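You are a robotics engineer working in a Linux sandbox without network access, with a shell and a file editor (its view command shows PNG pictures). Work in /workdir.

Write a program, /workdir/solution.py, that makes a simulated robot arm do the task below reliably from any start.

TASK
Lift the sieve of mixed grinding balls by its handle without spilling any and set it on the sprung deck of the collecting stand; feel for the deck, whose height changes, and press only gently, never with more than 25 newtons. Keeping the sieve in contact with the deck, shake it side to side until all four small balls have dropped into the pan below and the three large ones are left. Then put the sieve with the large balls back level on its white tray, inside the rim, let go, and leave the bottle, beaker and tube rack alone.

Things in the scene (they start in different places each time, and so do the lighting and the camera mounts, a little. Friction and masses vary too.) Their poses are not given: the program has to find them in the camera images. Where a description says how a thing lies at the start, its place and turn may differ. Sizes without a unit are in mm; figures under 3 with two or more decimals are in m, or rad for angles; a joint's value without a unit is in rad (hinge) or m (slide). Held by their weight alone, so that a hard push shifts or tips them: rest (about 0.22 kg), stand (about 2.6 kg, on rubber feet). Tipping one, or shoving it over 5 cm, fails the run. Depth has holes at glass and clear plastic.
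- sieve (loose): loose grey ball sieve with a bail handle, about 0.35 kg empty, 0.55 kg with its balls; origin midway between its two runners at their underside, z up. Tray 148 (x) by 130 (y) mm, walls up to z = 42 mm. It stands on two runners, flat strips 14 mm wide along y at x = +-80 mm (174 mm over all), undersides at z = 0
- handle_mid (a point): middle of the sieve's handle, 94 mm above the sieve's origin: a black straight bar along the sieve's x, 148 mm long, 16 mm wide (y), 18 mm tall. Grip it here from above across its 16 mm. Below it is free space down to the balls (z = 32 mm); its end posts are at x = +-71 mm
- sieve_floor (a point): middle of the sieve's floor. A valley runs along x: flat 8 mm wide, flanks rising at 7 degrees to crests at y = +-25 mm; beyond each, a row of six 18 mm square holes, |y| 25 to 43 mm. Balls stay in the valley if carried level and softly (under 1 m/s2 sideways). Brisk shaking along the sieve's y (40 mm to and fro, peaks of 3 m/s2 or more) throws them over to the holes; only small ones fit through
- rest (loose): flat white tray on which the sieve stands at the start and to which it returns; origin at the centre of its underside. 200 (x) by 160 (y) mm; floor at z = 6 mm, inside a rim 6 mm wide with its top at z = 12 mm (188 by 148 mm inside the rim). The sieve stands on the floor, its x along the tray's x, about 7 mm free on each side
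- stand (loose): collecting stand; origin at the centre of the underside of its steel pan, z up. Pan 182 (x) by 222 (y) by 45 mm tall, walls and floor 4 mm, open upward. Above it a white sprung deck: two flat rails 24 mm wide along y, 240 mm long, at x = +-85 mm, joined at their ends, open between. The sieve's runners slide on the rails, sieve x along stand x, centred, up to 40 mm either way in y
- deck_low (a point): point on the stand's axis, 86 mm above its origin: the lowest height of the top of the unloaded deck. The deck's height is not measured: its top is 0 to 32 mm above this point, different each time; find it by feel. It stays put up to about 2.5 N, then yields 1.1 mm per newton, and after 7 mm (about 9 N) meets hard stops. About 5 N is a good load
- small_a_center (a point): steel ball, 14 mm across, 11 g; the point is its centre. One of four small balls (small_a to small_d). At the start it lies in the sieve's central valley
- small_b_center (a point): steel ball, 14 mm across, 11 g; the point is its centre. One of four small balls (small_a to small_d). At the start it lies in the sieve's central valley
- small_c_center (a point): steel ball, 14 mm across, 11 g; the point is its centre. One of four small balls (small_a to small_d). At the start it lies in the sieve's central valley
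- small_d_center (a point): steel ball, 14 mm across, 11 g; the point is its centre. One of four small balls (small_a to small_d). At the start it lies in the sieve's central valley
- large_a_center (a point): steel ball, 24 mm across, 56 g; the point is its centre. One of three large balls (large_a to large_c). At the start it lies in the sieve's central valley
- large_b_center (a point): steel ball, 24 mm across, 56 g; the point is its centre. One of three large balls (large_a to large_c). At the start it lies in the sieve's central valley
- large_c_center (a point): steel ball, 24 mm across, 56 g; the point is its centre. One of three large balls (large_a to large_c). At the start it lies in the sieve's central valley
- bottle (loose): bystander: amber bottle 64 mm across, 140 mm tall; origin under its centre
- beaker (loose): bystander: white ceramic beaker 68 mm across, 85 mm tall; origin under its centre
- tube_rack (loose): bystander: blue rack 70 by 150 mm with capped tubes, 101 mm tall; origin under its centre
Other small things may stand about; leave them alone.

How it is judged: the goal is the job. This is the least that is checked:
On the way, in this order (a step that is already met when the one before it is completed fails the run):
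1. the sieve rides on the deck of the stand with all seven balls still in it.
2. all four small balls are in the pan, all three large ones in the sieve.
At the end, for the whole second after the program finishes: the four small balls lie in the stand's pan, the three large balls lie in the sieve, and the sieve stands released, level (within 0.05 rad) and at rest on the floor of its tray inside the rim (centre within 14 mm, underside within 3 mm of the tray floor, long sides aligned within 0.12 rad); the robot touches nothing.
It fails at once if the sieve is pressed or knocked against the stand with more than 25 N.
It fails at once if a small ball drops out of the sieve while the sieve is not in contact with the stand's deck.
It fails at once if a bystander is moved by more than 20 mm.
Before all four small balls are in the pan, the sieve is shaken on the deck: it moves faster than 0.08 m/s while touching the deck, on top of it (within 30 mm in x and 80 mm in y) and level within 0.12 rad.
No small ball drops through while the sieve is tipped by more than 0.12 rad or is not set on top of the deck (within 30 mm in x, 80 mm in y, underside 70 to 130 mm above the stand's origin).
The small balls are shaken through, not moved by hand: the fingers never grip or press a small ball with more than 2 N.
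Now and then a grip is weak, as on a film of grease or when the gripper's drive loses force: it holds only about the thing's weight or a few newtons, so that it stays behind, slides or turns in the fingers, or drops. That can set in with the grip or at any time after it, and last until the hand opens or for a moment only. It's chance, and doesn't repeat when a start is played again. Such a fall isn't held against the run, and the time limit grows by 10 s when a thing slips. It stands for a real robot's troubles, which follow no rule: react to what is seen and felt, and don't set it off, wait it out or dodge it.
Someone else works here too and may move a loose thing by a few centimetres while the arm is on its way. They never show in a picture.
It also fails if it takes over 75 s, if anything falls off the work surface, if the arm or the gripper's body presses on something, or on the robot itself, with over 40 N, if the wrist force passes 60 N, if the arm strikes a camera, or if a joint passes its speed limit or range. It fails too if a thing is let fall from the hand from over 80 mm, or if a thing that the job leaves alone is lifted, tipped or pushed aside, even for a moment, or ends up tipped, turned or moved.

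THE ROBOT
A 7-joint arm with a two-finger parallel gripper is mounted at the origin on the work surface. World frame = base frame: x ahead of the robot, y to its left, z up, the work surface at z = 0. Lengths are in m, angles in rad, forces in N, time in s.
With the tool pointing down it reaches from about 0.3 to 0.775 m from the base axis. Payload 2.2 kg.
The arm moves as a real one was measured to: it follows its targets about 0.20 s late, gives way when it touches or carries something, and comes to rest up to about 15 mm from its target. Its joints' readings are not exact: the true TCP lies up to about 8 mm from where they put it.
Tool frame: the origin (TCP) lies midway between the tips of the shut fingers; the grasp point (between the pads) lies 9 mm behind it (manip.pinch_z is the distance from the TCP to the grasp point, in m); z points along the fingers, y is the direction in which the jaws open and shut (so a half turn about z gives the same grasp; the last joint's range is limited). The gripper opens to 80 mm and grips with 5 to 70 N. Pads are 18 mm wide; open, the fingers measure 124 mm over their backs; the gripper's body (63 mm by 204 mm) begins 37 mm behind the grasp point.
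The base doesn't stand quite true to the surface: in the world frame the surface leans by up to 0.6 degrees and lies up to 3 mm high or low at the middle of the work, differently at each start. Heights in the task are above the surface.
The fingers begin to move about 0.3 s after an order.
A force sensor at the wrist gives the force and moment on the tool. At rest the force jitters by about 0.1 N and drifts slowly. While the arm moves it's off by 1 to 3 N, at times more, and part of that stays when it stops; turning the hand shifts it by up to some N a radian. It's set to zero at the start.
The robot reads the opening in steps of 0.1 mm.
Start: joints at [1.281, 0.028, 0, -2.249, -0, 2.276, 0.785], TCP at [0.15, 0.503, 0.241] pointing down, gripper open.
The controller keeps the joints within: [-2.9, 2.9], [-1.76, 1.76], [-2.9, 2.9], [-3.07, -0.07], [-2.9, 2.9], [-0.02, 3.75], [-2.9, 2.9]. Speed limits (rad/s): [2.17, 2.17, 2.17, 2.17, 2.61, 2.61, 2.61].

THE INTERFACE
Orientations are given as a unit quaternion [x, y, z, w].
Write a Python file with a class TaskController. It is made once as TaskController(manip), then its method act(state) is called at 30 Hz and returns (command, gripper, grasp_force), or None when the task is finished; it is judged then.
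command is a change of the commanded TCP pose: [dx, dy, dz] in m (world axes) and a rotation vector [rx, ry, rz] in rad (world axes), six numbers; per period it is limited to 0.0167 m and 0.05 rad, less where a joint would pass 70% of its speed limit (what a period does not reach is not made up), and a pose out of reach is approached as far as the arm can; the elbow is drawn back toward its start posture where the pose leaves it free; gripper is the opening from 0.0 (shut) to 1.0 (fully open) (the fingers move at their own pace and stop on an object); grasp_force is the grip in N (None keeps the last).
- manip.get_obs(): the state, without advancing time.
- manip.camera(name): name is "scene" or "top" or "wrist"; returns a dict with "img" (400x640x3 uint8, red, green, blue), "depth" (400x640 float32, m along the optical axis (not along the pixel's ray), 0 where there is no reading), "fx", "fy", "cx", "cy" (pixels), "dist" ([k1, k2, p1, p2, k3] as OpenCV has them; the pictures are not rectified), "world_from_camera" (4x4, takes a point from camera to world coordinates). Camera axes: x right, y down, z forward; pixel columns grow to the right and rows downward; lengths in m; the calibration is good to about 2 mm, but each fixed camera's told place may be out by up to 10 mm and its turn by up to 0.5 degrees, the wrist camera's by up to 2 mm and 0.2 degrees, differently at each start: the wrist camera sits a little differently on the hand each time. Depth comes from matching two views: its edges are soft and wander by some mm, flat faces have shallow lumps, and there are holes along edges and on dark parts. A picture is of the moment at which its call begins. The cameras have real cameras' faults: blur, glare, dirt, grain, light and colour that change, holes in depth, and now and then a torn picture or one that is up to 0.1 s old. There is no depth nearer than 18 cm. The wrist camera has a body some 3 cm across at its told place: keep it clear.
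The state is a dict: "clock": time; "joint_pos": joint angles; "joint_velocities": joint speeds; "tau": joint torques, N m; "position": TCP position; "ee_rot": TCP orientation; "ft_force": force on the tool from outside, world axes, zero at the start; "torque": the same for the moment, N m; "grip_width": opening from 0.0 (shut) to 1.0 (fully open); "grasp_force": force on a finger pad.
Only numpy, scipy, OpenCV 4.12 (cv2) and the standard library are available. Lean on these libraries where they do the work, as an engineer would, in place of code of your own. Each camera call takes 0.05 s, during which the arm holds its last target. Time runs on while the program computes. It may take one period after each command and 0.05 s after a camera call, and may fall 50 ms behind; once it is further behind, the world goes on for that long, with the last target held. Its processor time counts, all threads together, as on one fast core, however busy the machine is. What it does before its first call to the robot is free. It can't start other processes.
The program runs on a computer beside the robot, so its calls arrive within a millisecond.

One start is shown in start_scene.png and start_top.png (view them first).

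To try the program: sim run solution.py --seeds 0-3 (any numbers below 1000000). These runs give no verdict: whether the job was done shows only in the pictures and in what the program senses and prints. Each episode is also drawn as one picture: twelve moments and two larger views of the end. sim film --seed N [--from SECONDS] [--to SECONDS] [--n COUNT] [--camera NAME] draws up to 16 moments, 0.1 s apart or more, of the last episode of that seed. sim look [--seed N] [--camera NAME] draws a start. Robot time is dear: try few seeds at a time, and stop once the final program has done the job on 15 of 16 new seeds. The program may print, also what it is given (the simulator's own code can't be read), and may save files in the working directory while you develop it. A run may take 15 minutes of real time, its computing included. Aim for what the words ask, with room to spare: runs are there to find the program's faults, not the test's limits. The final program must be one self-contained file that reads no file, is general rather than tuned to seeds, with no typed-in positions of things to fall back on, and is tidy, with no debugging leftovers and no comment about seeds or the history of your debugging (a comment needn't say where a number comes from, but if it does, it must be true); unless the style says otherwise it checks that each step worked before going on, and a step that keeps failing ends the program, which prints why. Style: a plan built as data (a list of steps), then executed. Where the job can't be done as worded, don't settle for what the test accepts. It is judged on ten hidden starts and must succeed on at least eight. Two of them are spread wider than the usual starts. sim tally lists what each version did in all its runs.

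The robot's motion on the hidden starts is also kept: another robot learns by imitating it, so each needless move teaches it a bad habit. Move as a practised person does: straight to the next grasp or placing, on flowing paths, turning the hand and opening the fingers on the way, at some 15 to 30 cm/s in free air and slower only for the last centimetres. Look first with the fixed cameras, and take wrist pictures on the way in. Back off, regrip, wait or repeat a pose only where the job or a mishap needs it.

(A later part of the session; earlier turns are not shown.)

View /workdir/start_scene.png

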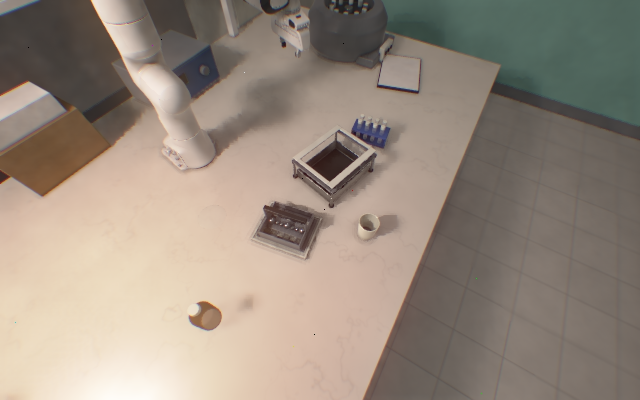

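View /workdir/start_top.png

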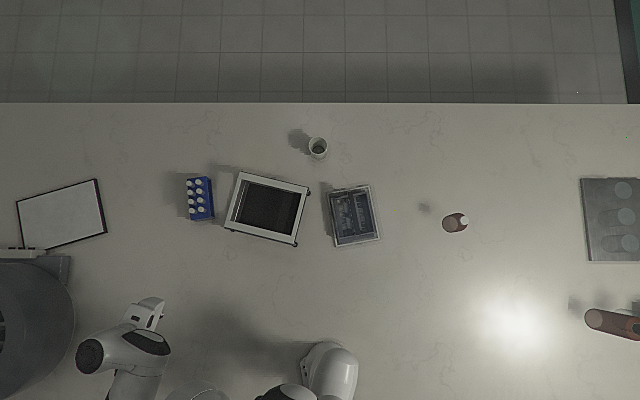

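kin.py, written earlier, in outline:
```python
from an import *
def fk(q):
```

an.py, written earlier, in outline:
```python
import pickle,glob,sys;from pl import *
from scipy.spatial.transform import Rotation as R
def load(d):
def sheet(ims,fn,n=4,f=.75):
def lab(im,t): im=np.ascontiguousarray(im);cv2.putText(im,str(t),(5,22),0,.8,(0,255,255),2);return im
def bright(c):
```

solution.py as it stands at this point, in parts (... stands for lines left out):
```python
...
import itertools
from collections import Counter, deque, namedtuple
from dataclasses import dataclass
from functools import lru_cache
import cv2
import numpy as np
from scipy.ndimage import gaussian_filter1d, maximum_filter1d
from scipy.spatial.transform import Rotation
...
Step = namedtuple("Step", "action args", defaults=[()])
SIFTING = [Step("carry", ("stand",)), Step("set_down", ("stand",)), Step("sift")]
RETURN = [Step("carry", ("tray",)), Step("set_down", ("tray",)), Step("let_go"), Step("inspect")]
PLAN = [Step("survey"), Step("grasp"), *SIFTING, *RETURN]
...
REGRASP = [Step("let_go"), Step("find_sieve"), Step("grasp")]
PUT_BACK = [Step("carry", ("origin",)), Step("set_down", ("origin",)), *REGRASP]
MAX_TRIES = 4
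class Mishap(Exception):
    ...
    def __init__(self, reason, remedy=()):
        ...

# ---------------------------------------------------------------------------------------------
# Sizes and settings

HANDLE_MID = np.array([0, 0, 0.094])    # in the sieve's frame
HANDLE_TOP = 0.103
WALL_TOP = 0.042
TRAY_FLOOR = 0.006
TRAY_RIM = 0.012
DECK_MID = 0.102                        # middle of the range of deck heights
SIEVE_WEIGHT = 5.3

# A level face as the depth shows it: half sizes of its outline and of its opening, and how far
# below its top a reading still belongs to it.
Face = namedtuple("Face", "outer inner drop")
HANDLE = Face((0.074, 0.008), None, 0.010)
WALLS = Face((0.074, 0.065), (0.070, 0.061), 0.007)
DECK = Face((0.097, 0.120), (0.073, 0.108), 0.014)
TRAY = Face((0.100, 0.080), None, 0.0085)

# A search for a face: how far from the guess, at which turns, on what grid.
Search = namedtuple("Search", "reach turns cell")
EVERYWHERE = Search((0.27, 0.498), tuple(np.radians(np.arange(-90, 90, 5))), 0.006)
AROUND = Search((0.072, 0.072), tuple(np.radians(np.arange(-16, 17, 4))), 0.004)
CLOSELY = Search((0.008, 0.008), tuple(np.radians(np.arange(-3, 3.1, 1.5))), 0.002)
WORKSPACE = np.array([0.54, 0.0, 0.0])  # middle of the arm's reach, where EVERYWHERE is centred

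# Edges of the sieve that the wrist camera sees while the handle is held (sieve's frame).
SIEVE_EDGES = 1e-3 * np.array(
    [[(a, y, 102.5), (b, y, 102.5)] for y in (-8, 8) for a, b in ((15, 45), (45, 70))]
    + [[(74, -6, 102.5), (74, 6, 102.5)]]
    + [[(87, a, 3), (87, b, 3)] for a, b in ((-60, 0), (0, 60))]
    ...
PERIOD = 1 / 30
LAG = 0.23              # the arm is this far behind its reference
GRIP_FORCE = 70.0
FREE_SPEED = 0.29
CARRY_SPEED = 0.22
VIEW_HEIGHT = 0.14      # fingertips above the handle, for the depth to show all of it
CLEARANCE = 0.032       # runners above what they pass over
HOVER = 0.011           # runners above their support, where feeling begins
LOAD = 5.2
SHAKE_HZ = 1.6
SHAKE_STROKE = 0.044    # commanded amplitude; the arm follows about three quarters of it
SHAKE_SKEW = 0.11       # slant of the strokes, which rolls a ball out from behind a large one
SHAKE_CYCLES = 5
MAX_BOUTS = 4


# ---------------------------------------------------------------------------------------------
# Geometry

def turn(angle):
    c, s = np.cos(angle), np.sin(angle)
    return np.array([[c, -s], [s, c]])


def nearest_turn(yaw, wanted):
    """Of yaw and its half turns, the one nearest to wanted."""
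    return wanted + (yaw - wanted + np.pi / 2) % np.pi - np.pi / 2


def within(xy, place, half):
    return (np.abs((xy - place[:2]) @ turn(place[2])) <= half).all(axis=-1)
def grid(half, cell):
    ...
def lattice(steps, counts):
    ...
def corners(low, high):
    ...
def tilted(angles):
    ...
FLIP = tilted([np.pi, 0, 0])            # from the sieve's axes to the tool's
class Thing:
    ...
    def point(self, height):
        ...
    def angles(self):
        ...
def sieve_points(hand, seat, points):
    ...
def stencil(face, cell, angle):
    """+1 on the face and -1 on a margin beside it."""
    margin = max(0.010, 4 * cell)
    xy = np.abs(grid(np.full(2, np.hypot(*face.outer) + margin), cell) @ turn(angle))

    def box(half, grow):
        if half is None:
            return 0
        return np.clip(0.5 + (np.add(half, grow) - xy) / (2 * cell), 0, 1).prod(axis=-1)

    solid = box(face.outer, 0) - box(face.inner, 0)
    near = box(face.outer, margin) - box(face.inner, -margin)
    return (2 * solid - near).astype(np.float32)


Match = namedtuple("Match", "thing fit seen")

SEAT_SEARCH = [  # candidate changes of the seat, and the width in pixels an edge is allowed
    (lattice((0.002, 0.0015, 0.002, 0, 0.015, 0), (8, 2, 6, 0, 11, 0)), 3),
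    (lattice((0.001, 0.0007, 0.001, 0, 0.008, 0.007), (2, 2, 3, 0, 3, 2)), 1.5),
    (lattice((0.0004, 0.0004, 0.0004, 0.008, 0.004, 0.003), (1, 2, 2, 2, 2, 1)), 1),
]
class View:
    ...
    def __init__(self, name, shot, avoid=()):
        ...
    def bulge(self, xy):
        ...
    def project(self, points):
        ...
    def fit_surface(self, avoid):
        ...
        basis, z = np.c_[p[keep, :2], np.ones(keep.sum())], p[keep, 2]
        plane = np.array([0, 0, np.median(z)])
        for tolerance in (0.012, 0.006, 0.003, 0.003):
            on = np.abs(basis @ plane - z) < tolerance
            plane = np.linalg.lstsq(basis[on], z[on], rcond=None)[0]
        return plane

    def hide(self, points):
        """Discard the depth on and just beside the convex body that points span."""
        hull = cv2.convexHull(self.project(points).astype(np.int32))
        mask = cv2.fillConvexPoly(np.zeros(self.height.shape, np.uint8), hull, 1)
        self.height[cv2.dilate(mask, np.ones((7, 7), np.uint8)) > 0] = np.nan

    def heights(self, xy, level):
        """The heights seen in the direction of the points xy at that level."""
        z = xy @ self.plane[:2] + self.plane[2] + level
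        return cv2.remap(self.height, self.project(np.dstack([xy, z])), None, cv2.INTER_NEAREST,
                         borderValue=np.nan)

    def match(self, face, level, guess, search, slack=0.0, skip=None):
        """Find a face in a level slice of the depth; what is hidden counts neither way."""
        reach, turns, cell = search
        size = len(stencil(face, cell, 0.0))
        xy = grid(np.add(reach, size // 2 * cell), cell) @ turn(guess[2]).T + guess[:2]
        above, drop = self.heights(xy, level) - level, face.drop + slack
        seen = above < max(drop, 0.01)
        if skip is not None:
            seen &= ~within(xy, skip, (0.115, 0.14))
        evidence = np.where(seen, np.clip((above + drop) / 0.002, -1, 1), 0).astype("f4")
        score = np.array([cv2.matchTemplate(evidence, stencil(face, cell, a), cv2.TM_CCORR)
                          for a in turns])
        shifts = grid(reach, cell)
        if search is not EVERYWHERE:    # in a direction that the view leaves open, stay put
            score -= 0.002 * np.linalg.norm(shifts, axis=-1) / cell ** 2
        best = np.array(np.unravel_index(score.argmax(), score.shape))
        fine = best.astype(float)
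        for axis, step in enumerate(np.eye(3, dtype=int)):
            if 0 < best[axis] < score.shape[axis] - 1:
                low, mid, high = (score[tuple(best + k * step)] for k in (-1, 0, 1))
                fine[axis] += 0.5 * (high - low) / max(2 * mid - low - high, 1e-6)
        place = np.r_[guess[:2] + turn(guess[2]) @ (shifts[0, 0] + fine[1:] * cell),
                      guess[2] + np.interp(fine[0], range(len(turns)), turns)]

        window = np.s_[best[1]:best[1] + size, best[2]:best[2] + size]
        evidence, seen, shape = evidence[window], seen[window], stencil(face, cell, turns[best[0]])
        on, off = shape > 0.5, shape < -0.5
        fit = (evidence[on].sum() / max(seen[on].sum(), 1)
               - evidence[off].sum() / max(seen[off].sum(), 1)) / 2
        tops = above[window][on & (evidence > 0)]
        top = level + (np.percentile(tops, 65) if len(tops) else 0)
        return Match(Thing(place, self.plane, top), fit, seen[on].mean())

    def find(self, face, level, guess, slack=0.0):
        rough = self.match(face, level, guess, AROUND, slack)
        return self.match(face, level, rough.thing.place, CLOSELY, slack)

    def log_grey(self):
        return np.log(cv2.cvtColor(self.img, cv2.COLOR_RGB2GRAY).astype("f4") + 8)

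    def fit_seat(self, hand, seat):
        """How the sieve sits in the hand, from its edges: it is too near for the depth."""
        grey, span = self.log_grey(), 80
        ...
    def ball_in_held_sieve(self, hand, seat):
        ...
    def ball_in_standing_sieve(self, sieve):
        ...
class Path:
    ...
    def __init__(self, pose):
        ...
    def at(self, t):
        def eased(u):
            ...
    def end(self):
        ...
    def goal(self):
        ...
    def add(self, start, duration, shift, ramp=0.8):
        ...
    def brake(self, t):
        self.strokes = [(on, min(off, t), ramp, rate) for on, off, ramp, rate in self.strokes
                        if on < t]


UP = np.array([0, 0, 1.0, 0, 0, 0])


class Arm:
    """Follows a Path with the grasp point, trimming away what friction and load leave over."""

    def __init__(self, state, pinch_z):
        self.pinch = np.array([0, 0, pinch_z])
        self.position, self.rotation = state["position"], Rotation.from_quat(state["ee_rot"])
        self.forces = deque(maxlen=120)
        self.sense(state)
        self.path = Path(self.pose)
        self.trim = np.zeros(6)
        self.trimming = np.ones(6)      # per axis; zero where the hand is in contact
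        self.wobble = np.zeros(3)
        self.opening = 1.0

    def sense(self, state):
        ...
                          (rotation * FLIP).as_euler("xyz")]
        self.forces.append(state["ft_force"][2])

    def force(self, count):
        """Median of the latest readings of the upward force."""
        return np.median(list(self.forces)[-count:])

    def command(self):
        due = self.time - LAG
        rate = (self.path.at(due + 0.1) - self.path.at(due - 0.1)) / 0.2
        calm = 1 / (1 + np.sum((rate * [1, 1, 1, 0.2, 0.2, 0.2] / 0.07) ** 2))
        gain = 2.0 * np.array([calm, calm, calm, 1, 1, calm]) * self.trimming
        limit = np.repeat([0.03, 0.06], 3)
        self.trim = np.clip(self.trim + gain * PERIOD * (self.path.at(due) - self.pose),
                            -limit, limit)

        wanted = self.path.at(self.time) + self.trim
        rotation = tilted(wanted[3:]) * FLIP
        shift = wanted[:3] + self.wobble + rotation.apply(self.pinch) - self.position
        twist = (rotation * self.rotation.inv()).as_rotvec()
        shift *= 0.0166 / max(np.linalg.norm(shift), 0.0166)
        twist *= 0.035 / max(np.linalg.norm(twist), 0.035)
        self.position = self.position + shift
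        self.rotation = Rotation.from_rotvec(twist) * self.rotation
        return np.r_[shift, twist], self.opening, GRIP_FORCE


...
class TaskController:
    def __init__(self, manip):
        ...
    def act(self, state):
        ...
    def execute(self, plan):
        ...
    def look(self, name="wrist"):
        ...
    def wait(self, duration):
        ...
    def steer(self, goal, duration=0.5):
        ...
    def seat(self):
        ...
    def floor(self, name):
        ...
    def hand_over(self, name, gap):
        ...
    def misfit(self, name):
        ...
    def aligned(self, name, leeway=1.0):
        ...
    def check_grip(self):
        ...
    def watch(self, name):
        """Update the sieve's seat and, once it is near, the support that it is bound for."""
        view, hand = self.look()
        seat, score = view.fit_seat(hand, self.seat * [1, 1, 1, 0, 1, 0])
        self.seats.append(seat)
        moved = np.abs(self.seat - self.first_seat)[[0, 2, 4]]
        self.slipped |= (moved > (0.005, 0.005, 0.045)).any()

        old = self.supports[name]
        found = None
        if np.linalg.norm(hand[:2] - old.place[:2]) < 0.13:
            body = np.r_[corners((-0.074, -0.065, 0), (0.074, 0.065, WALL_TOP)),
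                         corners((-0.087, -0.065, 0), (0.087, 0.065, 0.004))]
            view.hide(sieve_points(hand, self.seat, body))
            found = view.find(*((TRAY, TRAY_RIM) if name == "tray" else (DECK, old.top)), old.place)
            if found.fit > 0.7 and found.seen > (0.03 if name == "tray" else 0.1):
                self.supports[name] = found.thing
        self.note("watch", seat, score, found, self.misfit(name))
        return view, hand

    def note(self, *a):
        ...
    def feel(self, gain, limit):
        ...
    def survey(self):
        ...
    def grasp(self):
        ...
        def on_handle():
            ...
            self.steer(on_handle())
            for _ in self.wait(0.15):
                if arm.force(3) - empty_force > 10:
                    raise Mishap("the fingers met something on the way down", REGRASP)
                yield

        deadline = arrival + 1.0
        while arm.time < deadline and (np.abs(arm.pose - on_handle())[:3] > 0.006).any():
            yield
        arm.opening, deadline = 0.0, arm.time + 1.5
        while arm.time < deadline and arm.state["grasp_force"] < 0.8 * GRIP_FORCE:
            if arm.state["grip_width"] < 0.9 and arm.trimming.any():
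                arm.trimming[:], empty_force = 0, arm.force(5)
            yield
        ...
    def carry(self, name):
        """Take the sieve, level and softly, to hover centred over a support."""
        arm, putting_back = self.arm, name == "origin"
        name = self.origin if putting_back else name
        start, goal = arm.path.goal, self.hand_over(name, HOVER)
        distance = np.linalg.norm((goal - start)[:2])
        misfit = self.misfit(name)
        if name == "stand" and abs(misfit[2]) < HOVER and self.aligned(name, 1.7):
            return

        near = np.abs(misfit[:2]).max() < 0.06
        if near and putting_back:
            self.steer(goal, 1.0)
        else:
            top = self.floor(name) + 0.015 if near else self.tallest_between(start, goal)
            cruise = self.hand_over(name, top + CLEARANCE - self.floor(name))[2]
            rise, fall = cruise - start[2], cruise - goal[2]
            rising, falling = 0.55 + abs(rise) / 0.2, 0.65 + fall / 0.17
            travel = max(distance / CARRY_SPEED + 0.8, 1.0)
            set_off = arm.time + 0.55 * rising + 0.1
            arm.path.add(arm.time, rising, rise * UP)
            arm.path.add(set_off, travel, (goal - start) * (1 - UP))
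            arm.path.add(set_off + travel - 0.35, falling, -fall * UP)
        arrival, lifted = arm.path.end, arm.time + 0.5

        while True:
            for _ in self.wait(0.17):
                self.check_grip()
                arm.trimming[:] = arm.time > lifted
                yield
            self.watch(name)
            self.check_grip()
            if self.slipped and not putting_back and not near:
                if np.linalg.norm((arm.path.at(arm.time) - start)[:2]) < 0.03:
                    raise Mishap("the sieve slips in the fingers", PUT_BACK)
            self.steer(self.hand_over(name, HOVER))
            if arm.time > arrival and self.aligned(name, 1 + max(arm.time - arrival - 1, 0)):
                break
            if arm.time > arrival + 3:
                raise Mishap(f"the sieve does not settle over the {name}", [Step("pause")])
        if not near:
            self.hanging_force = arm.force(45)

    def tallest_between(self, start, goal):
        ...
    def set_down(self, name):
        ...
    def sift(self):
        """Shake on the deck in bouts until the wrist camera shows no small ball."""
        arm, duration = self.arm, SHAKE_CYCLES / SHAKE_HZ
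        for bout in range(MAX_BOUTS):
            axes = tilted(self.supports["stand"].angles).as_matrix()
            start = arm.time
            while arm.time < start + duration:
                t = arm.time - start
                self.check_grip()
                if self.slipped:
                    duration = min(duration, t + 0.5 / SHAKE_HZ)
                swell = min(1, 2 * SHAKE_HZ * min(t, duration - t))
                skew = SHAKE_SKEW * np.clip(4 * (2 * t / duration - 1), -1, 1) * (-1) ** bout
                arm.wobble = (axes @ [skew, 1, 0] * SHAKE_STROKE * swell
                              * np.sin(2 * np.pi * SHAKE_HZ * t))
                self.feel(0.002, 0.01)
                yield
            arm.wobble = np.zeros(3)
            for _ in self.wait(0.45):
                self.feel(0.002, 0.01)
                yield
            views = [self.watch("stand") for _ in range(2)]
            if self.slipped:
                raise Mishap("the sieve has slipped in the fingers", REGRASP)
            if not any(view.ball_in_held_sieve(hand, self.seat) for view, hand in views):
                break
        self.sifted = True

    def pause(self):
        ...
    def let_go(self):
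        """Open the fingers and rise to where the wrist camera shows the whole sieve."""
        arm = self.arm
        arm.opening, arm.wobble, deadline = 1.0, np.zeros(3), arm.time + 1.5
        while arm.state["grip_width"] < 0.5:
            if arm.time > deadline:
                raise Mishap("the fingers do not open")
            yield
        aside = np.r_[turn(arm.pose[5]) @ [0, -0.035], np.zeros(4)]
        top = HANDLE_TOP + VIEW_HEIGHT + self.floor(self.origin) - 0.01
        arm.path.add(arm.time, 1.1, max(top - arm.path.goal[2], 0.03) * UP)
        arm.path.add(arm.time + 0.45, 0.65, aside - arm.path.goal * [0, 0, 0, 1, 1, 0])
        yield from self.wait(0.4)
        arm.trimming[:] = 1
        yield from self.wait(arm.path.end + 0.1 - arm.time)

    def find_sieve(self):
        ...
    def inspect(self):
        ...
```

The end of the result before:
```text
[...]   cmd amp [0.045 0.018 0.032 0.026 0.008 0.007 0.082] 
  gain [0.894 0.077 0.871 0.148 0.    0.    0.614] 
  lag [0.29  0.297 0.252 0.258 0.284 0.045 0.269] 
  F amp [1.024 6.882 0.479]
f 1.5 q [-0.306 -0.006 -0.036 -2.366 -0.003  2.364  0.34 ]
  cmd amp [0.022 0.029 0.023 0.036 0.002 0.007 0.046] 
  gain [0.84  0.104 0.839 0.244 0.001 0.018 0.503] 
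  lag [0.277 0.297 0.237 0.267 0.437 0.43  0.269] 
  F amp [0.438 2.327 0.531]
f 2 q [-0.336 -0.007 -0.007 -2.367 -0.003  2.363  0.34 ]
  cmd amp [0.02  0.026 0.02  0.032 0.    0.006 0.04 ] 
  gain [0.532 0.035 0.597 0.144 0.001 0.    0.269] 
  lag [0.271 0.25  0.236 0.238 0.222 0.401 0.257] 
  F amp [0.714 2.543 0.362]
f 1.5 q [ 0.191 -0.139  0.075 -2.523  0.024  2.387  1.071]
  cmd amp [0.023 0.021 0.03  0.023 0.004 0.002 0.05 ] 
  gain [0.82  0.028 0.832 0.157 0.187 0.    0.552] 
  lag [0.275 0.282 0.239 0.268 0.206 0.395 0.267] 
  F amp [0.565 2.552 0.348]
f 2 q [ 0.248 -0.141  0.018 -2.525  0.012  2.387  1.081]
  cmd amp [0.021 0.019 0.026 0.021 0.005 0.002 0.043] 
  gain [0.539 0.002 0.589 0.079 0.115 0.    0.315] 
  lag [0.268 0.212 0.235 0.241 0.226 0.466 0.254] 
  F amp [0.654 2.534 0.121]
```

```bash
cd /workdir; cat > idn.py <<'E'
from kin import *
from scipy.optimize import least_squares
Q0=np.array([1.281,0.028,0,-2.249,0,2.276,0.785])
def ik(q,p,Rr,kn):
    for i in range(2):
        pp,RR,J=fk(q);e=np.r_[p-pp,R.from_matrix(Rr@RR.T).as_rotvec()];Ji=np.linalg.pinv(J);q=q+Ji@e
        if i==0:q=q+kn*(np.eye(7)-Ji@J)@(Q0-q)
    return q
def qcmd(log,kn):
    q=log[0]['joint_pos'].copy();p,Rr,_=fk(q);out=[]
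    for l in log:
        p=p+l['u'][:3];Rr=R.from_rotvec(l['u'][3:]).as_matrix()@Rr;q=ik(q,p,Rr,kn);out.append(q)
    return np.array(out)
if __name__=='__main__':
  np.set_printoptions(precision=4,suppress=True,linewidth=200)
  log,_=load('181624');q=np.array([l['joint_pos'] for l in log]);t=np.array([l['clock'] for l in log])
  P=[]
  qs=[qcmd(log,kn) for kn in(0,.01,.05,.2)]
  plot([(f'q{j+1}',t,np.c_[q[:,j],np.array([c[:,j] for c in qs]).T]) for j in(0,2)],'/tmp/a.png')
  for kn,c in zip((0,.01,.05,.2),qs): print(kn,np.abs(c[:-7]-q[7:]).mean(0))
E
python3 idn.py
```

```text
0 [0.41   0.0217 0.4064 0.0138 0.12   0.0105 0.085 ]
0.01 [0.4383 0.0229 0.4344 0.0141 0.1314 0.0114 0.0929]
0.05 [0.447  0.0232 0.4429 0.0143 0.1387 0.0123 0.0979]
0.2 [0.4486 0.0235 0.4444 0.0144 0.1408 0.0125 0.0993]
```

View /tmp/a.png

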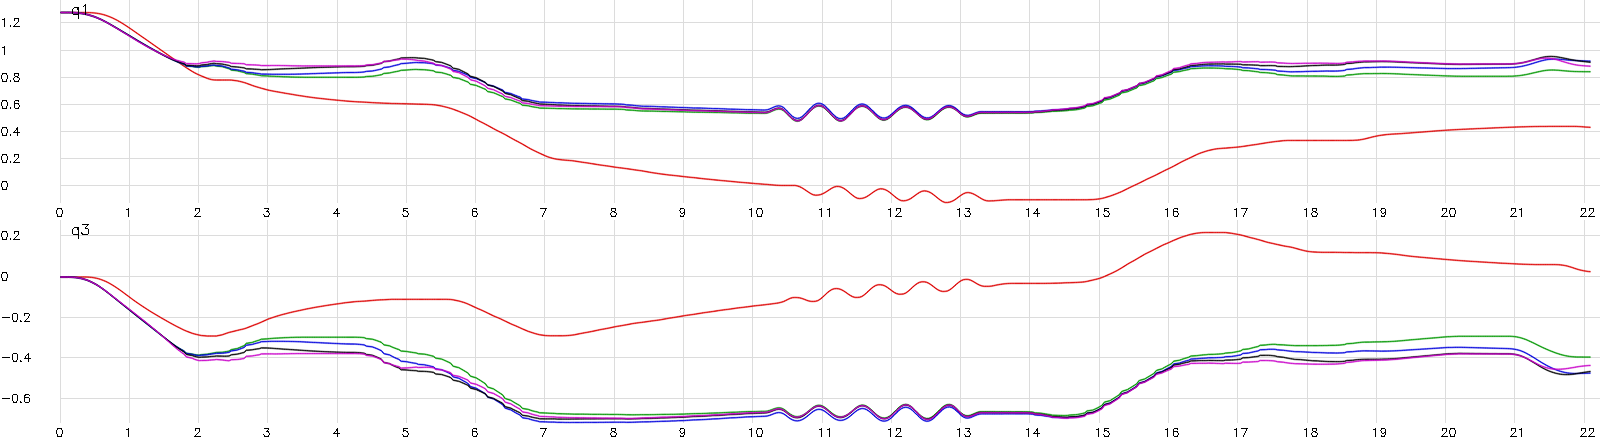

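```bash
cd /workdir; sed -i 's/@(Q0-q)/@(np.eye(7)[2]*-q[2])/; s/(0,.01,.05,.2)/(.02,.03,.04,.06)/g' idn.py; python3 idn.py; cat > idn2.py <<'E'
from idn import *
def simj(P,t,qc,fz,q0):
    # P: (n,5) delay,w,tau,delta,compliance
    dt=.004;n=len(P);d,w,tau,de,co=P.T;q=np.full(n,q0);v=np.zeros(n);out=np.zeros((len(t),n));ts=np.arange(t[0],t[-1],dt)
    cmd=np.stack([np.interp(ts-x,t+1/30,qc) for x in d],1);F=np.interp(ts,t,fz);tr=np.zeros((len(ts),n))
    for i in range(len(ts)):
        vf=(v+dt*w*w*(cmd[i]-q+co*F[i]))/(1+dt*w*w*tau);fr=dt*w*w*de/(1+dt*w*w*tau)
        v=np.sign(vf)*np.maximum(abs(vf)-fr,0);q=q+v*dt;tr[i]=q
    return np.stack([np.interp(t,ts,tr[:,k]) for k in range(n)],1)
np.set_printoptions(precision=4,suppress=True,linewidth=200)
for dn in sys.argv[1:]:
  log,_=load(dn);log=[l for l in log if l['clock']<24];q=np.array([l['joint_pos'] for l in log]);t=np.array([l['clock'] for l in log]);qc=qcmd(log,.035)
  tau=np.array([fk(l['joint_pos'])[2][2]*l['ft_force'][2] for l in log])
  for j in (1,3,4,5,6):
    x=np.array([.1,15,.12,.005,.002]);sc=np.array([.01,1,.01,.001,.0005]);lam=1e-3
    for it in range(10):
        Y=simj(np.vstack([x,x+np.diag(sc*.2)]),t,qc[:,j],tau[:,j],q[0,j]);r=q[:,j]-Y[:,0];J=(Y[:,1:]-Y[:,:1])/.2
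        x=np.maximum(x+sc*np.clip(np.linalg.solve(J.T@J+1e-6*np.eye(5),J.T@r),-4,4),[0,3,.01,0,0])
    print(dn,j+1,x,r.std(),flush=True)
E
for d in 181624 181711 174771; do python3 idn2.py $d > /tmp/id$d & done; wait; cat /tmp/id1*
```

```text
0.02 [0.0263 0.0162 0.0261 0.0129 0.014  0.0116 0.0195]
0.03 [0.0178 0.0163 0.0182 0.0128 0.0116 0.0118 0.016 ]
0.04 [0.0418 0.0165 0.0432 0.0127 0.0145 0.012  0.0154]
0.06 [0.0698 0.0168 0.0714 0.0127 0.0208 0.0121 0.0187]
174771 2 [0.0209 6.2659 0.2349 0.0124 0.0096] 0.008576527506061554
174771 4 [ 0.0609 10.674   0.2106  0.0135  0.0014] 0.00784641005322413
174771 5 [0.0698 6.4832 0.1331 0.014  0.0013] 0.011905742624511731
174771 6 [0.0039 8.1769 0.1837 0.0198 0.    ] 0.005273838120157605
174771 7 [ 0.0721 10.1434  0.1271  0.0186  0.002 ] 0.006634891682243649
181624 2 [0.0299 7.0123 0.1687 0.0184 0.0095] 0.006897916867175506
181624 4 [ 0.0406 24.5921  0.4114  0.001   0.0024] 0.00832466082187417
181624 5 [0.1922 9.0628 0.01   0.0197 0.    ] 0.005592099721089854
181624 6 [0.041  8.4392 0.1643 0.017  0.    ] 0.004866966055657511
181624 7 [ 0.0921 13.674   0.1374  0.0142  0.002 ] 0.007226097575149357
181711 2 [0.0701 8.0975 0.1839 0.0065 0.0094] 0.011549178024944085
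181711 4 [ 0.0552 13.8216  0.2177  0.0076  0.    ] 0.010994338753193788
181711 5 [ 0.2565 30.3478  0.01    0.019   0.    ] 0.012892413248099902
181711 6 [ 0.098  19.5653  0.1058  0.018   0.    ] 0.007340819269342201
181711 7 [0.0543 9.0821 0.1485 0.0195 0.002 ] 0.007347338298793104
```

```bash
cd /workdir; python3 - <<'E'
import numpy as np
for mu in (0,.01):
  for f in (1.1,1.25,1.4,1.6):
    A=np.arange(.012,.04,.001);y=0*A;v=0*A;tc=np.full(len(A),np.inf);w=2*np.pi*f;dt=.0005
    for t in np.arange(0,3,dt):
        a=-A*w*w*np.sin(w*t)*min(1,t*f);v+=dt*5/7*(-a-np.sign(y)*(abs(y)>.004)*1.2-mu*9.8*np.sign(v));y+=v*dt
        tc=np.where((abs(y)>.026)&(tc>9),t,tc)
    print(mu,f,A[np.argmax(tc<3)],tc[::4].round(1))
E
cat > ex3.py <<'E'
import numpy as np,pickle
from scipy.spatial.transform import Rotation as R
E
sed -n '/^DH/,/^    return p/p' kin.py >> ex3.py; cat >> ex3.py <<'E'
class TaskController:
    def __init__(s,m): s.g=None;s.log=[]
    def act(s,st):
        s.st=st
        if s.g is None: s.g=s.run()
        try: u,tag=next(s.g)
        except StopIteration: pickle.dump(s.log,open('/workdir/data/ex3.pkl','wb'));return None
        s.log.append(dict(st,u=u,tag=tag));return u,1,40
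    def run(s):
        for i in range(90): yield np.array([.35,-.45,.01,0,0,-1.18])/90*2*np.sin(np.pi*(i+.5)/90)**2,None
        for i in range(60): yield np.zeros(6),None
        f=1.4;J=fk(s.st['joint_pos'])[2];last=np.zeros(6)
        for k,a in enumerate(np.array([[0,.025,0,.03,.02,.02,.02],[.03,.045,.03,.06,.04,.04,.05],[0,.07,0,.1,.06,.06,.0],[.015,.1,.015,.14,0,.08,.1]])):
            a=a*[1,1,1,1,1,-1,1];n=int(30*6/f)
            for i in range(n+1):
                t=i/30;x=J@a*min(1,t*f,max(6/f-t,0)*f)*np.sin(2*np.pi*f*t);yield x-last,(k,t);last=x
E
sim run ex3.py --seeds 0 | head -3; python3 - <<'E'
import sys;sys.path.insert(0,'/workdir')
from kin import *
np.set_printoptions(precision=4,suppress=True,linewidth=200)
log=pickle.load(open('/workdir/data/ex3.pkl','rb'));U=np.cumsum([l['u'] for l in log],0);f=1.4
print(np.linalg.norm([l['u'][:3] for l in log],axis=1).max())
for b in range(4):
    k=np.array([l['tag'] is not None and l['tag'][0]==b and 2/f<l['tag'][1]<5/f for l in log]);t=np.array([l['clock'] for l in log])[k];q=np.array([l['joint_pos'] for l in log])[k]
    A=np.c_[np.cos(2*np.pi*f*t),-np.sin(2*np.pi*f*t),np.ones(len(t)),t-t.mean()];ph=lambda y:(lambda w:w[0]+1j*w[1])(np.linalg.lstsq(A,y,rcond=None)[0])
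    qc=np.linalg.pinv(fk(q.mean(0))[2])@ph(U[k]);qa=ph(q)
    print('cmd',abs(qc),'\nact',abs(qa),'\nlag',(-np.angle(qa/qc))%(2*np.pi)/2/np.pi/f)
E
```

```text
0 1.1 0.013000000000000001 [inf 1.6 1.2 1.2 1.2 1.2 0.8]
0 1.25 0.012 [1.5 1.1 1.1 1.1 0.7 0.7 0.7]
0 1.4 0.012 [1.  1.  0.7 0.7 0.6 0.6 0.6]
0 1.6 0.012 [0.9 0.9 0.6 0.6 0.6 0.6 0.5]
0.01 1.1 0.014000000000000002 [inf 1.7 1.3 1.2 1.2 1.2 0.9]
0.01 1.25 0.012 [1.5 1.1 1.1 1.1 0.8 0.7 0.7]
0.01 1.4 0.012 [1.4 1.  1.  0.7 0.7 0.6 0.6]
0.01 1.6 0.012 [1.  0.9 0.6 0.6 0.6 0.6 0.5]
seed 0: ran (23.5 s)
  peaks (forces smoothed over 0.04 s; joint_speed as a share of its limit): {'wrist_N': 3.21, 'joint_speed': 0.31}
seed 0 drawn, picture: /workdir/pics/film_27_0.png
0.012666705419519426
cmd [0.     0.0244 0.     0.03   0.0162 0.0201 0.0229] 
act [0.0016 0.0019 0.0007 0.0027 0.0006 0.0003 0.0066] 
lag [0.5756 0.3071 0.2045 0.2973 0.2856 0.2945 0.2541]
cmd [0.0293 0.0433 0.0301 0.0599 0.0281 0.0401 0.0584] 
act [0.0283 0.0115 0.028  0.02   0.0098 0.0103 0.0417] 
lag [0.272  0.2948 0.2355 0.2703 0.2354 0.2653 0.2583]
cmd [0.001  0.0686 0.0006 0.1007 0.0411 0.0616 0.0146] 
act [0.     0.0249 0.0001 0.0468 0.019  0.0259 0.0015] 
lag [0.0203 0.2946 0.3854 0.2633 0.2416 0.2523 0.2498]
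cmd [0.0121 0.0971 0.0182 0.1399 0.0264 0.0791 0.1202] 
act [0.0091 0.0411 0.0157 0.0714 0.0019 0.038  0.0668] 
lag [0.2948 0.2937 0.2384 0.2608 0.2848 0.2438 0.2308]
```

```bash
cd /workdir; python3 - <<'E'
s=open('solution.py').read()
def rep(a,b,n=1):
    global s
    assert s.count(a)>=1,a
    s=s.replace(a,b)
def between(a,b,new):
    global s
    i=s.index(a);j=s.index(b,i);s=s[:i]+new+s[j:]
between('LOAD = 5.2','MAX_BOUTS','''LOAD = 5.5
SHAKE_HZ = 1.4
SHAKE_AMPLITUDE = 0.033
SHAKE_SKEW = 0.10       # slant of the strokes, which rolls a ball out from behind a large one
SHAKE_CYCLES = 5
''')
rep('''MAX_BOUTS = 4
''','''MAX_BOUTS = 4

# The arm: modified Denavit-Hartenberg (a, d, alpha), and the last joint's distance to the TCP.
LINKS = [(0, 0.333, 0), (0, 0, -np.pi / 2), (0, 0.316, np.pi / 2), (0.0825, 0, np.pi / 2),
         (-0.0825, 0.384, -np.pi / 2), (0, 0, np.pi / 2), (0.088, 0, np.pi / 2)]
TOOL_LENGTH = 0.2192
# Each joint answers a sine at SHAKE_HZ with gain * (amplitude - friction), lag seconds late.
JOINT_GAIN = np.array([1.0, 0.55, 1.0, 0.64, 0.7, 0.71, 0.9])
JOINT_FRICTION = np.array([0.003, 0.0225, 0.002, 0.028, 0.014, 0.0255, 0.014])
JOINT_LAG = np.array([0.275, 0.294, 0.237, 0.263, 0.24, 0.252, 0.255])
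JOINT_FEEDBACK = np.array([0.4, 1.1, 0.4, 1.1, 0.8, 0.9, 0.6])
''')
between('    """+1 on the face','    margin =','    """Masks of the face and of a margin beside it."""\n')
rep('    return (2 * solid - near).astype(np.float32)','    return solid.astype("f4"), (near - solid).astype("f4")')
rep('size = len(stencil(face, cell, 0.0))','size = len(stencil(face, cell, 0.0)[0])')
between('        score = np.array([cv2.matchTemplate','        best = np','''        shifts, raised = grid(reach, cell), np.maximum(evidence, 0)
        score = np.array([cv2.matchTemplate(evidence, solid, cv2.TM_CCORR)
                          - cv2.matchTemplate(raised, margin, cv2.TM_CCORR)
                          for solid, margin in (stencil(face, cell, a) for a in turns)])
        if search is not EVERYWHERE:    # in a direction that the view leaves open, stay put
            away = np.linalg.norm(shifts, axis=-1) + 0.05 * np.abs(turns)[:, None, None]
            score -= 0.001 * away / cell ** 2
''')
between('        evidence, seen, shape =','        fit = (','''        evidence, seen = evidence[window], seen[window]
        on, off = (mask > 0.6 for mask in stencil(face, cell, turns[best[0]]))
''')
rep('np.ones((7, 7), np.uint8)','np.ones((5, 5), np.uint8)')
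between('            body = np.r_[corners','            found = view.find(*','''            for half_x, height in ((0.074, WALL_TOP), (0.087, 0.004)):
                body = corners((-half_x, -0.065, 0), (half_x, 0.065, height))
                view.hide(sieve_points(hand, self.seat, body))
''')
between('class Arm:','    def sense','''def jacobian(joints):
    """From joint speeds to the TCP's linear and angular velocity."""
    frame, frames = np.eye(4), []
    for (a, d, alpha), angle in zip(LINKS, joints):
        ca, sa, c, s = np.cos(alpha), np.sin(alpha), np.cos(angle), np.sin(angle)
        frame = frame @ [[c, -s, 0, a], [s * ca, c * ca, -sa, -d * sa],
                         [s * sa, c * sa, ca, d * ca], [0, 0, 0, 1]]
        frames.append(frame[:3])
    axes, origins = np.array(frames)[..., 2], np.array(frames)[..., 3]
    return np.c_[np.cross(axes, origins[-1] + TOOL_LENGTH * axes[-1] - origins), axes].T


def euler_axes(pose):
    """From small changes of a pose to a shift and a rotation vector in world axes."""
    matrix = np.eye(6)
    matrix[3:5, 3:5] = turn(pose[5])
    return matrix


class Arm:
    """Follows a Path with the grasp point, trimming away what friction and load leave over."""

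    def __init__(self, state, pinch_z):
        self.pinch = np.array([0, 0, pinch_z])
        self.position, self.rotation = state["position"], Rotation.from_quat(state["ee_rot"])
        self.forces = deque(maxlen=120)
        self.sense(state)
        self.path = Path(self.pose)
        self.trim, self.error, self.wobble = np.zeros((3, 6))
        self.trimming = np.ones(6)      # per axis; zero where the hand is in contact
        self.opening = 1.0

''')
between('    def command(self):','        shift *= 0.0166','''    def swing(self, direction):
        """The wobble, as a function of time, that swings the hand to and fro along direction.

        The joints answer very unequally, so each is driven by the inverse of its own answer;
        the swing is made smaller where that would ask for more speed than the arm allows.
        """
        joints, omega = jacobian(self.state["joint_pos"]), 2 * np.pi * SHAKE_HZ
        wanted = np.linalg.pinv(joints) @ np.r_[SHAKE_AMPLITUDE * direction, 0, 0, 0]
        phase = np.exp(1j * omega * JOINT_LAG)

        def drive(share):
            return share * wanted / JOINT_GAIN + JOINT_FRICTION * np.tanh(share * wanted / 0.004)

        size = next((size for size in np.arange(1, 0.5, -0.03)
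                     if omega * np.abs(drive(size)).max() < 1.42
                     and omega * np.linalg.norm(joints[:3] @ (drive(size) * phase)) < 0.48), 0.5)
        return lambda t, swell: joints @ (drive(size * swell) * (phase * np.exp(1j * omega * t)).imag)

    def command(self):
        due, axes = self.time - LAG, euler_axes(self.pose)
        joints = jacobian(self.state["joint_pos"])
        feedback = joints * JOINT_FEEDBACK @ np.linalg.pinv(joints)
        rate = (self.path.at(due + 0.1) - self.path.at(due - 0.1)) / 0.2
        calm = 1 / (1 + np.sum((rate * [1, 1, 1, 0.2, 0.2, 0.2] / 0.08) ** 2))
        error = axes @ (self.path.at(due) - self.pose)
        change = error - self.error + 3.5 * PERIOD * error * [calm, calm, calm, 1, 1, calm]
        limit = np.repeat([0.035, 0.08], 3)
        self.trim = np.clip(self.trim + self.trimming * (feedback @ (self.trimming * change)),
                            -limit, limit)
        self.error = error

        pose, extra = self.path.at(self.time), self.trim + self.wobble
        rotation = tilted(pose[3:]) * FLIP
        shift = pose[:3] + rotation.apply(self.pinch) + extra[:3] - self.position
        twist = (Rotation.from_rotvec(extra[3:]) * rotation * self.rotation.inv()).as_rotvec()
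''')
rep('0.035 / max(np.linalg.norm(twist), 0.035)','0.04 / max(np.linalg.norm(twist), 0.04)')
rep('arrival, lifted = arm.path.end, arm.time + 0.5','arrival, arm.trimming[:] = arm.path.end, 1')
rep('                arm.trimming[:] = arm.time > lifted\n','')
between('            axes = tilted(self.supports["stand"]','            for _ in self.wait(0.45)','''            axes = tilted(self.supports["stand"].angles).as_matrix()
            swings = [arm.swing(axes @ [side * SHAKE_SKEW, 1, 0]) for side in (-1, 1)]
            start = arm.time
            while arm.time < start + duration:
                t = arm.time - start
                self.check_grip()
                if self.slipped:
                    duration = min(duration, t + 0.5 / SHAKE_HZ)
                swell = min(1, 1.5 * SHAKE_HZ * min(t, duration - t))
                blend = np.interp(t * SHAKE_HZ, (1, 1.5, 2.8, 3.3), (0.5, 0, 0, 1))
                arm.wobble = (1 - blend) * swings[0](t, swell) + blend * swings[1](t, swell)
                arm.trim *= [0.85, 0.85, 1, 0.85, 0.85, 0.85]   # shaking frees the joints
                self.feel(0.002, 0.01)
                yield
            arm.wobble = np.zeros(6)
''')
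rep('wobble = np.zeros(3)','wobble = np.zeros(6)');rep('1.0, np.zeros(3), arm.time','1.0, np.zeros(6), arm.time')
rep('(np.abs(arm.pose - on_handle())[:3] > 0.006).any()','(np.abs(arm.pose - on_handle())[:3] > (0.006, 0.006, 0.015)).any()')
open('solution.py','w').write(s)
E
cat > t1.py <<'E'
from an import *;from solution import *
from kin import fk
np.set_printoptions(precision=4,suppress=True,linewidth=200)
for dn,tray,t0 in(('181624',[.49,.265,-.185],15.9),('174771',[.57,-.264,.24],30.8),('174594',[.49,.265,-.185],29)):
  log,pics=load(dn)
  for n,o,c in pics:
    if n=='wrist' and o['grasp_force']>20 and (o['clock']>t0 or np.linalg.norm(o['position'][:2]-tray[:2])<.1):
        v=View(n,c,[np.array(tray)]);hand=Arm(o,.0088).pose;seat,sc=v.fit_seat(hand,np.zeros(6))
        for hx,h in((.074,.042),(.087,.004)): v.hide(sieve_points(hand,seat,corners((-hx,-.065,0),(hx,.065,h))))
        r=[]
        for dg in([0,0,0],[.03,-.02,.1],[-.03,.03,-.1]):
            m=v.find(TRAY,.012,np.array(tray)+dg);r.append(f'{(m.thing.place-tray)*1e3//1} {m.fit:.2f} {m.seen:.2f}')
        print(round(o['clock'],1),(o['position']-[*tray[:2],.091])*1e3//1,*r,sep=' | ')
E
python3 t1.py 2>&1 | grep -v -i warn
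```

```text
4.1 | [-2. -1.  2.] | [-3. -2.  9.] 1.00 0.01 | [-4. -1. 17.] 0.94 0.01 | [-3. -2. -8.] 0.83 0.02
4.2 | [-2. -1.  2.] | [  8.  -4. -10.] 0.84 0.02 | [-4. -1. 19.] 0.92 0.01 | [-3. -2. -5.] 0.86 0.02
4.4 | [-2.  0.  2.] | [-10.   0.   3.] 0.96 0.01 | [-6.  0.  9.] 0.97 0.01 | [-4. -1. -6.] 0.87 0.02
4.7 | [-1. -1.  2.] | [ -3.  -2. -11.] 0.92 0.02 | [-4. -1. 10.] 1.00 0.01 | [-73.  12. -20.] 0.89 0.02
4.9 | [ 1.  1. 20.] | [  3.   4. -52.] 0.85 0.00 | [  48.   -6. -102.] 0.43 0.00 | [-44.  19.  -8.] 0.00 0.00
5.2 | [ 5.  4. 74.] | [-26.  75. 331.] 0.71 0.03 | [  0.  -1. -12.] 0.94 0.02 | [-32.  76. 231.] 0.64 0.02
5.4 | [  3.  -1. 114.] | [ 1. -2.  4.] 0.99 0.01 | [-26.  12.  70.] 0.00 0.00 | [-31.  30. -88.] 0.00 0.00
5.7 | [  7. -21. 121.] | [-29.  78. 281.] 0.80 0.01 | [-22. -14. 115.] 0.00 0.00 | [ -31.   30. -101.] 0.00 0.00
5.9 | [ 11. -67. 118.] | [  -7.  -11. -235.] 0.50 0.00 | [  5. -12.  99.] 0.95 0.00 | [-33.   8.  12.] 0.00 0.00
16.1 | [  4. -98. 130.] | [-2. -3. -8.] 0.79 0.02 | [  4. -16. 109.] 0.82 0.01 | [  3. -14. 104.] 0.82 0.01
16.3 | [ -3. -48. 133.] | [ -1.  66. 290.] 0.49 0.09 | [-12.  59. 431.] 0.42 0.07 | [-26.  23. -51.] 0.49 0.00
16.6 | [ -6. -14. 132.] | [ 0. -1. -2.] 0.98 0.04 | [ 0. -2.  4.] 0.95 0.05 | [ 1.  1. -7.] 0.92 0.05
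16.8 | [ -6.  -3. 126.] | [ 1.  0. -1.] 0.98 0.06 | [  1.   1. -13.] 0.97 0.06 | [  1.   2. -11.] 0.93 0.07
17.1 | [ -4.  -4. 105.] | [ 0. -1. -2.] 0.94 0.07 | [ 0. -1. -4.] 0.88 0.07 | [ 0. -1.  1.] 0.96 0.07
17.3 | [-1. -3. 63.] | [-1. -1.  1.] 0.97 0.05 | [-1. -2.  8.] 0.98 0.05 | [-1.  0. -6.] 0.97 0.05
17.6 | [-1. -3. 27.] | [ -5.   3. -18.] 0.96 0.02 | [ -5.   2. -21.] 0.96 0.02 | [ -5.   2. -25.] 0.96 0.02
17.8 | [-1. -8. 15.] | [-37.  -5.  -1.] 0.95 0.01 | [ 41. -10. 127.] 0.55 0.00 | [-94.  20. -29.] 0.35 0.00
18.1 | [  0. -20.  10.] | [-5.  1. -5.] 0.99 0.02 | [-13.   3.  -7.] 0.96 0.03 | [-3.  1. -3.] 0.94 0.03
18.3 | [ -2. -22.  11.] | [-4.  1. -2.] 0.93 0.04 | [-14.   3.  -8.] 0.98 0.04 | [-42.   8.   5.] 0.98 0.04
18.6 | [ -3. -23.  14.] | [-10.   2.  -3.] 0.93 0.04 | [-42.   8.   1.] 0.98 0.04 | [-13.   3.  -6.] 0.95 0.04
18.8 | [ -5. -18.  15.] | [-3.  1. -6.] 0.99 0.01 | [-17.   4. -11.] 0.96 0.01 | [ -5.   1. -15.] 0.96 0.01
19.1 | [-9. -4. 17.] | [-45.  10.  19.] 0.00 0.00 | [ 38. -11.  81.] 0.26 0.00 | [-38.  10.  32.] 0.49 0.00
7.0 | [2. 1. 1.] | [ 1. -1. 24.] 0.93 0.02 | [ 1. -2. 28.] 0.94 0.02 | [ 0. -1. 32.] 0.99 0.02
8.5 | [ -2.   2. 114.] | [ 4. -2. 10.] 0.98 0.10 | [ 4. -3. 22.] 0.95 0.10 | [ 4. -2. 19.] 0.93 0.09
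8.9 | [ -3.   4. 115.] | [ 4. -1.  6.] 0.96 0.10 | [ 4. -3. 17.] 0.95 0.11 | [ 4. -2. 17.] 0.92 0.11
9.3 | [ -6.  30. 118.] | [ 5. -2. 10.] 0.94 0.12 | [ 5. -3. 11.] 0.95 0.12 | [ 5. -2.  9.] 0.95 0.12
30.9 | [-85. 216. 127.] | [6. 6. 3.] 0.98 0.54 | [6. 6. 3.] 0.98 0.53 | [6. 6. 2.] 0.98 0.53
31.3 | [-47. 105. 127.] | [ 5. -1. 24.] 0.95 0.55 | [ 5. -1. 18.] 0.95 0.54 | [ 4. -1. 28.] 0.95 0.55
31.7 | [-19.  33. 124.] | [ 7. -2. 28.] 0.93 0.24 | [ 5. -2. 18.] 0.96 0.23 | [32.  5. 20.] 0.95 0.23
32.0 | [ -3.   4. 121.] | [ 4. -3. 21.] 0.91 0.19 | [ 5. -4. 25.] 0.93 0.19 | [ 4. -3. 16.] 0.91 0.19
32.4 | [  3.   3. 120.] | [ 4. -3. 15.] 0.97 0.16 | [ 4. -4. 19.] 0.97 0.16 | [ 4. -5. 34.] 0.94 0.16
33.5 | [ 3.  3. 98.] | [ 4. -1. -1.] 0.97 0.16 | [ 4. -4. 19.] 0.96 0.16 | [ 4. -3. 13.] 0.94 0.16
34.4 | [ 5.  1. 16.] | [26.  4. 20.] 0.93 0.01 | [38.  8. 28.] 0.96 0.01 | [-2. -3. 17.] 0.99 0.01
5.2 | [0. 0. 1.] | [ 3. -3.  4.] 0.99 0.01 | [-2. -1. 16.] 0.91 0.01 | [-1. -1.  2.] 0.80 0.01
6.6 | [ -6.  -3. 114.] | [1. 0. 2.] 0.96 0.06 | [ 1.  0. 11.] 0.92 0.07 | [ 1.  0. 10.] 0.91 0.07
7.0 | [ -6.  -4. 116.] | [0. 0. 5.] 0.96 0.06 | [ 0. -3. 14.] 0.89 0.07 | [ 1. -1. 14.] 0.91 0.07
7.5 | [  3. -25. 118.] | [ -1.  76. 280.] 0.70 0.04 | [-18.  66. 431.] 0.56 0.03 | [ -3.  75. 231.] 0.66 0.04
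29.1 | [ -5. -79. 126.] | [-1. -3. -1.] 0.78 0.07 | [-2. -5. 22.] 0.75 0.08 | [-1. -2.  1.] 0.76 0.08
29.5 | [ -6. -23. 124.] | [ 1. -1. -5.] 0.95 0.13 | [ 0. -4. 24.] 0.95 0.13 | [ 0. -2. 14.] 0.95 0.12
29.8 | [ -4.  -2. 122.] | [ 1. -1. 13.] 0.96 0.14 | [ 1. -2. 24.] 0.94 0.14 | [ 1. -2. 18.] 0.96 0.14
30.9 | [ 0.  0. 98.] | [ 0. -1.  5.] 0.96 0.13 | [ 0. -2. 18.] 0.97 0.12 | [ 0. -1. 12.] 0.96 0.13
31.9 | [ 2.  2. 16.] | [-58.  25. -30.] 0.47 0.00 | [ 28.  -1. -33.] 0.61 0.00 | [-42.  23. -54.] 0.47 0.00
```

```bash
cd /workdir; cat > ed.py <<'E'
s=open('solution.py').read()
def rep(a,b):
    global s
    assert a in s,a
    s=s.replace(a,b)
def between(a,b,new):
    global s
    i=s.index(a);j=s.index(b,i);s=s[:i]+new+s[j:]
def save(): open('solution.py','w').write(s)
E
python3 - <<'E'
from ed import *
between('    def hide(self','    def heights','''    def hide_sieve(self, hand, seat):
        """Discard the depth on and just beside the held sieve, but not through its holes."""
        def outline(low, high):
            points = sieve_points(hand, seat, 1e-3 * corners(low, high))
            return cv2.convexHull(self.project(points).astype(np.int32))

        mask = np.zeros(self.height.shape, np.uint8)
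        cv2.fillConvexPoly(mask, outline((-74, -65, 0), (74, 65, 42)), 1)
        cv2.fillConvexPoly(mask, outline((-87, -65, 0), (87, 65, 4)), 1)
        for x in HOLES_X:
            cv2.fillConvexPoly(mask, outline((x - 7, -41, 8), (x + 7, -27, 8)), 0)
        self.height[cv2.dilate(mask, np.ones((5, 5), np.uint8)) > 0] = np.nan

''')
rep('TRAY_FLOOR = 0.006','HOLES_X = np.linspace(-55, 55, 6)       # mm\nTRAY_FLOOR = 0.006')
rep('"thing fit seen"','"thing fit seen score"')
rep('return Match(Thing(place, self.plane, top), fit, seen[on].mean())','return Match(Thing(place, self.plane, top), fit, seen[on].mean(), score.max() * cell ** 2)')
between('    def find(self','    def log_grey','''    def find(self, face, level, guess, slack=0.0, skip=None):
        """The face at the guess, or around it if it matches clearly better there."""
        here = self.match(face, level, guess, CLOSELY, slack, skip)
        rough = self.match(face, level, guess, AROUND, slack, skip).thing.place
        there = self.match(face, level, rough, CLOSELY, slack, skip)
        doubt = STAY_PUT * np.linalg.norm(rough[:2] - guess[:2])
        return there if there.score - doubt > here.score else here

''')
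rep('score -= 0.001 * away','score -= STAY_PUT * away')
rep('WORKSPACE = np','STAY_PUT = 0.0015                       # matching area that a move must win, per length moved\nWORKSPACE = np')
rep('np.clip(0.5 + (np.add(half, grow) - xy) / (2 * cell), 0, 1)','np.clip(0.5 + (np.add(half, grow) - xy) / (1.5 * cell), 0, 1)')
rep('Face((0.074, 0.065), (0.070, 0.061), 0.007)','Face((0.0745, 0.0655), (0.0695, 0.0605), 0.007)')
rep('(mask > 0.6 for','(mask > 0.55 for')
between('        old = self.supports[name]\n        found','        self.note("watch"','''        old, found = self.supports[name], None
        if np.linalg.norm(hand[:2] - old.place[:2]) < 0.16:
            view.hide_sieve(hand, self.seat)
            if name == "stand":
                found = view.find(DECK, old.top, old.place)
                good = found.fit > 0.7 and found.seen > 0.12
            else:       # from lower down, the tray's near end is too close for the depth
                found = view.find(TRAY, TRAY_RIM, old.place, skip=self.supports["stand"].place)
                good = found.fit > 0.8 and found.seen > 0.03 and self.misfit(name)[2] > 0.04
            if good:
                self.supports[name] = found.thing
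''')
rep('seen &= ~within(xy, skip, (0.115, 0.14))','seen &= ~within(xy, skip, (0.115, 0.135))')
save()
E
python3 - <<'E'
s=open('/workdir/t1.py').read()
s=s.replace("for hx,h in((.074,.042),(.087,.004)): v.hide(sieve_points(hand,seat,corners((-hx,-.065,0),(hx,.065,h))))","v.hide_sieve(hand,seat)")
s=s.replace("+dg);","+dg,skip=st);").replace("  log,pics=load(dn)","  log,pics=load(dn);st=np.array([.448,.11,-.03] if dn=='174771' else [.515,-.06,-.2])").replace("o['grasp_force']>20 and","o['grasp_force']>20 and o['position'][2]>.13 and")
open('/workdir/t1.py','w').write(s)
E
python3 t1.py
```

```text
5.2 | [ 5.  4. 74.] | [ 0. -1. -1.] 0.94 0.07 | [ 0. -1.  0.] 0.93 0.07 | [-1. -1. -1.] 0.93 0.07
5.4 | [  3.  -1. 114.] | [ 0. -4. -1.] 0.93 0.07 | [ 0. -3.  3.] 0.96 0.06 | [ 2.  8. 11.] 0.91 0.07
5.7 | [  7. -21. 121.] | [-10.   1. 188.] 0.92 0.06 | [ -9. -15. 170.] 0.92 0.06 | [-10.   2. 207.] 0.91 0.06
5.9 | [ 11. -67. 118.] | [-1. -2. -3.] 0.99 0.00 | [ -3.   1. -41.] 0.85 0.00 | [-36.  10. -26.] 0.00 0.00
16.1 | [  4. -98. 130.] | [ -3.  -2. -19.] 0.81 0.02 | [ -2.  -2. -12.] 0.67 0.03 | [ -2.  -3. -15.] 0.99 0.01
16.3 | [ -3. -48. 133.] | [ -1.  66. 286.] 0.49 0.09 | [-12.  59. 431.] 0.41 0.07 | [-31.  30. -48.] 0.42 0.00
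16.6 | [ -6. -14. 132.] | [ 1. -1. -1.] 0.95 0.09 | [ 1.  0. -6.] 0.95 0.09 | [ 0. -1.  2.] 0.92 0.09
16.8 | [ -6.  -3. 126.] | [ 1.  0. -2.] 0.95 0.11 | [ 1.  0. -3.] 0.93 0.11 | [ 1. -1.  0.] 0.93 0.11
17.1 | [ -4.  -4. 105.] | [ 0. -1. -2.] 0.90 0.11 | [ 0. -2.  6.] 0.93 0.10 | [ 0. -1. -2.] 0.90 0.10
17.3 | [-1. -3. 63.] | [-1. -1.  2.] 0.94 0.08 | [-1. -2. 10.] 0.91 0.09 | [-1.  0. -8.] 0.90 0.09
8.5 | [ -2.   2. 114.] | [ 4. -3. 19.] 0.93 0.15 | [ 4. -3. 20.] 0.96 0.15 | [ 4. -2.  9.] 0.92 0.14
8.9 | [ -3.   4. 115.] | [ 4. -1.  7.] 0.96 0.16 | [ 4. -3. 12.] 0.93 0.16 | [ 4. -2.  9.] 0.88 0.16
9.3 | [ -6.  30. 118.] | [ 5. -3. 10.] 0.95 0.17 | [ 5. -3.  9.] 0.95 0.17 | [ 5. -3.  9.] 0.95 0.17
30.9 | [-85. 216. 127.] | [6. 6. 4.] 0.98 0.54 | [ 6.  6. 11.] 0.98 0.54 | [6. 6. 1.] 0.98 0.53
31.3 | [-47. 105. 127.] | [ 4. -1. 25.] 0.96 0.55 | [ 5. -1. 25.] 0.95 0.55 | [ 4. -1. 25.] 0.96 0.55
31.7 | [-19.  33. 124.] | [ 6. -2. 26.] 0.92 0.24 | [ 6. -2. 17.] 0.96 0.24 | [39.  7. 22.] 0.95 0.23
32.0 | [ -3.   4. 121.] | [ 4. -2.  2.] 0.92 0.19 | [ 4. -2.  7.] 0.85 0.19 | [ 4. -3. 15.] 0.88 0.19
32.4 | [  3.   3. 120.] | [ 4. -3. 16.] 0.96 0.16 | [ 4. -4. 22.] 0.96 0.16 | [ 4. -3.  3.] 0.91 0.16
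33.5 | [ 3.  3. 98.] | [ 4. -3. 14.] 0.94 0.17 | [ 3. -1.  4.] 0.93 0.17 | [ 4. -2. 13.] 0.93 0.17
6.6 | [ -6.  -3. 114.] | [1. 0. 3.] 0.94 0.12 | [ 0. -2. 16.] 0.94 0.12 | [ 0. -1. 11.] 0.88 0.12
7.0 | [ -6.  -4. 116.] | [ 1. -1.  6.] 0.98 0.12 | [1. 0. 2.] 0.94 0.13 | [ 1. -1. 12.] 0.89 0.13
7.5 | [  3. -25. 118.] | [-6. -5. 63.] 0.94 0.06 | [-6. -7. 83.] 0.94 0.06 | [ -9.  -9. 127.] 0.93 0.06
29.1 | [ -5. -79. 126.] | [-1. -3.  1.] 0.80 0.08 | [-1. -3.  8.] 0.73 0.08 | [-2. -4.  7.] 0.73 0.08
29.5 | [ -6. -23. 124.] | [ 0. -1.  0.] 0.97 0.16 | [ 0. -1. -3.] 0.95 0.16 | [ 0. -1. -3.] 0.92 0.17
29.8 | [ -4.  -2. 122.] | [ 1. -1.  9.] 0.94 0.17 | [ 1.  1. -6.] 0.92 0.18 | [1. 0. 3.] 0.91 0.18
30.9 | [ 0.  0. 98.] | [ 0. -1. 16.] 0.97 0.17 | [ 0. -2. 21.] 0.96 0.17 | [ 0. -1. 12.] 0.93 0.16
```

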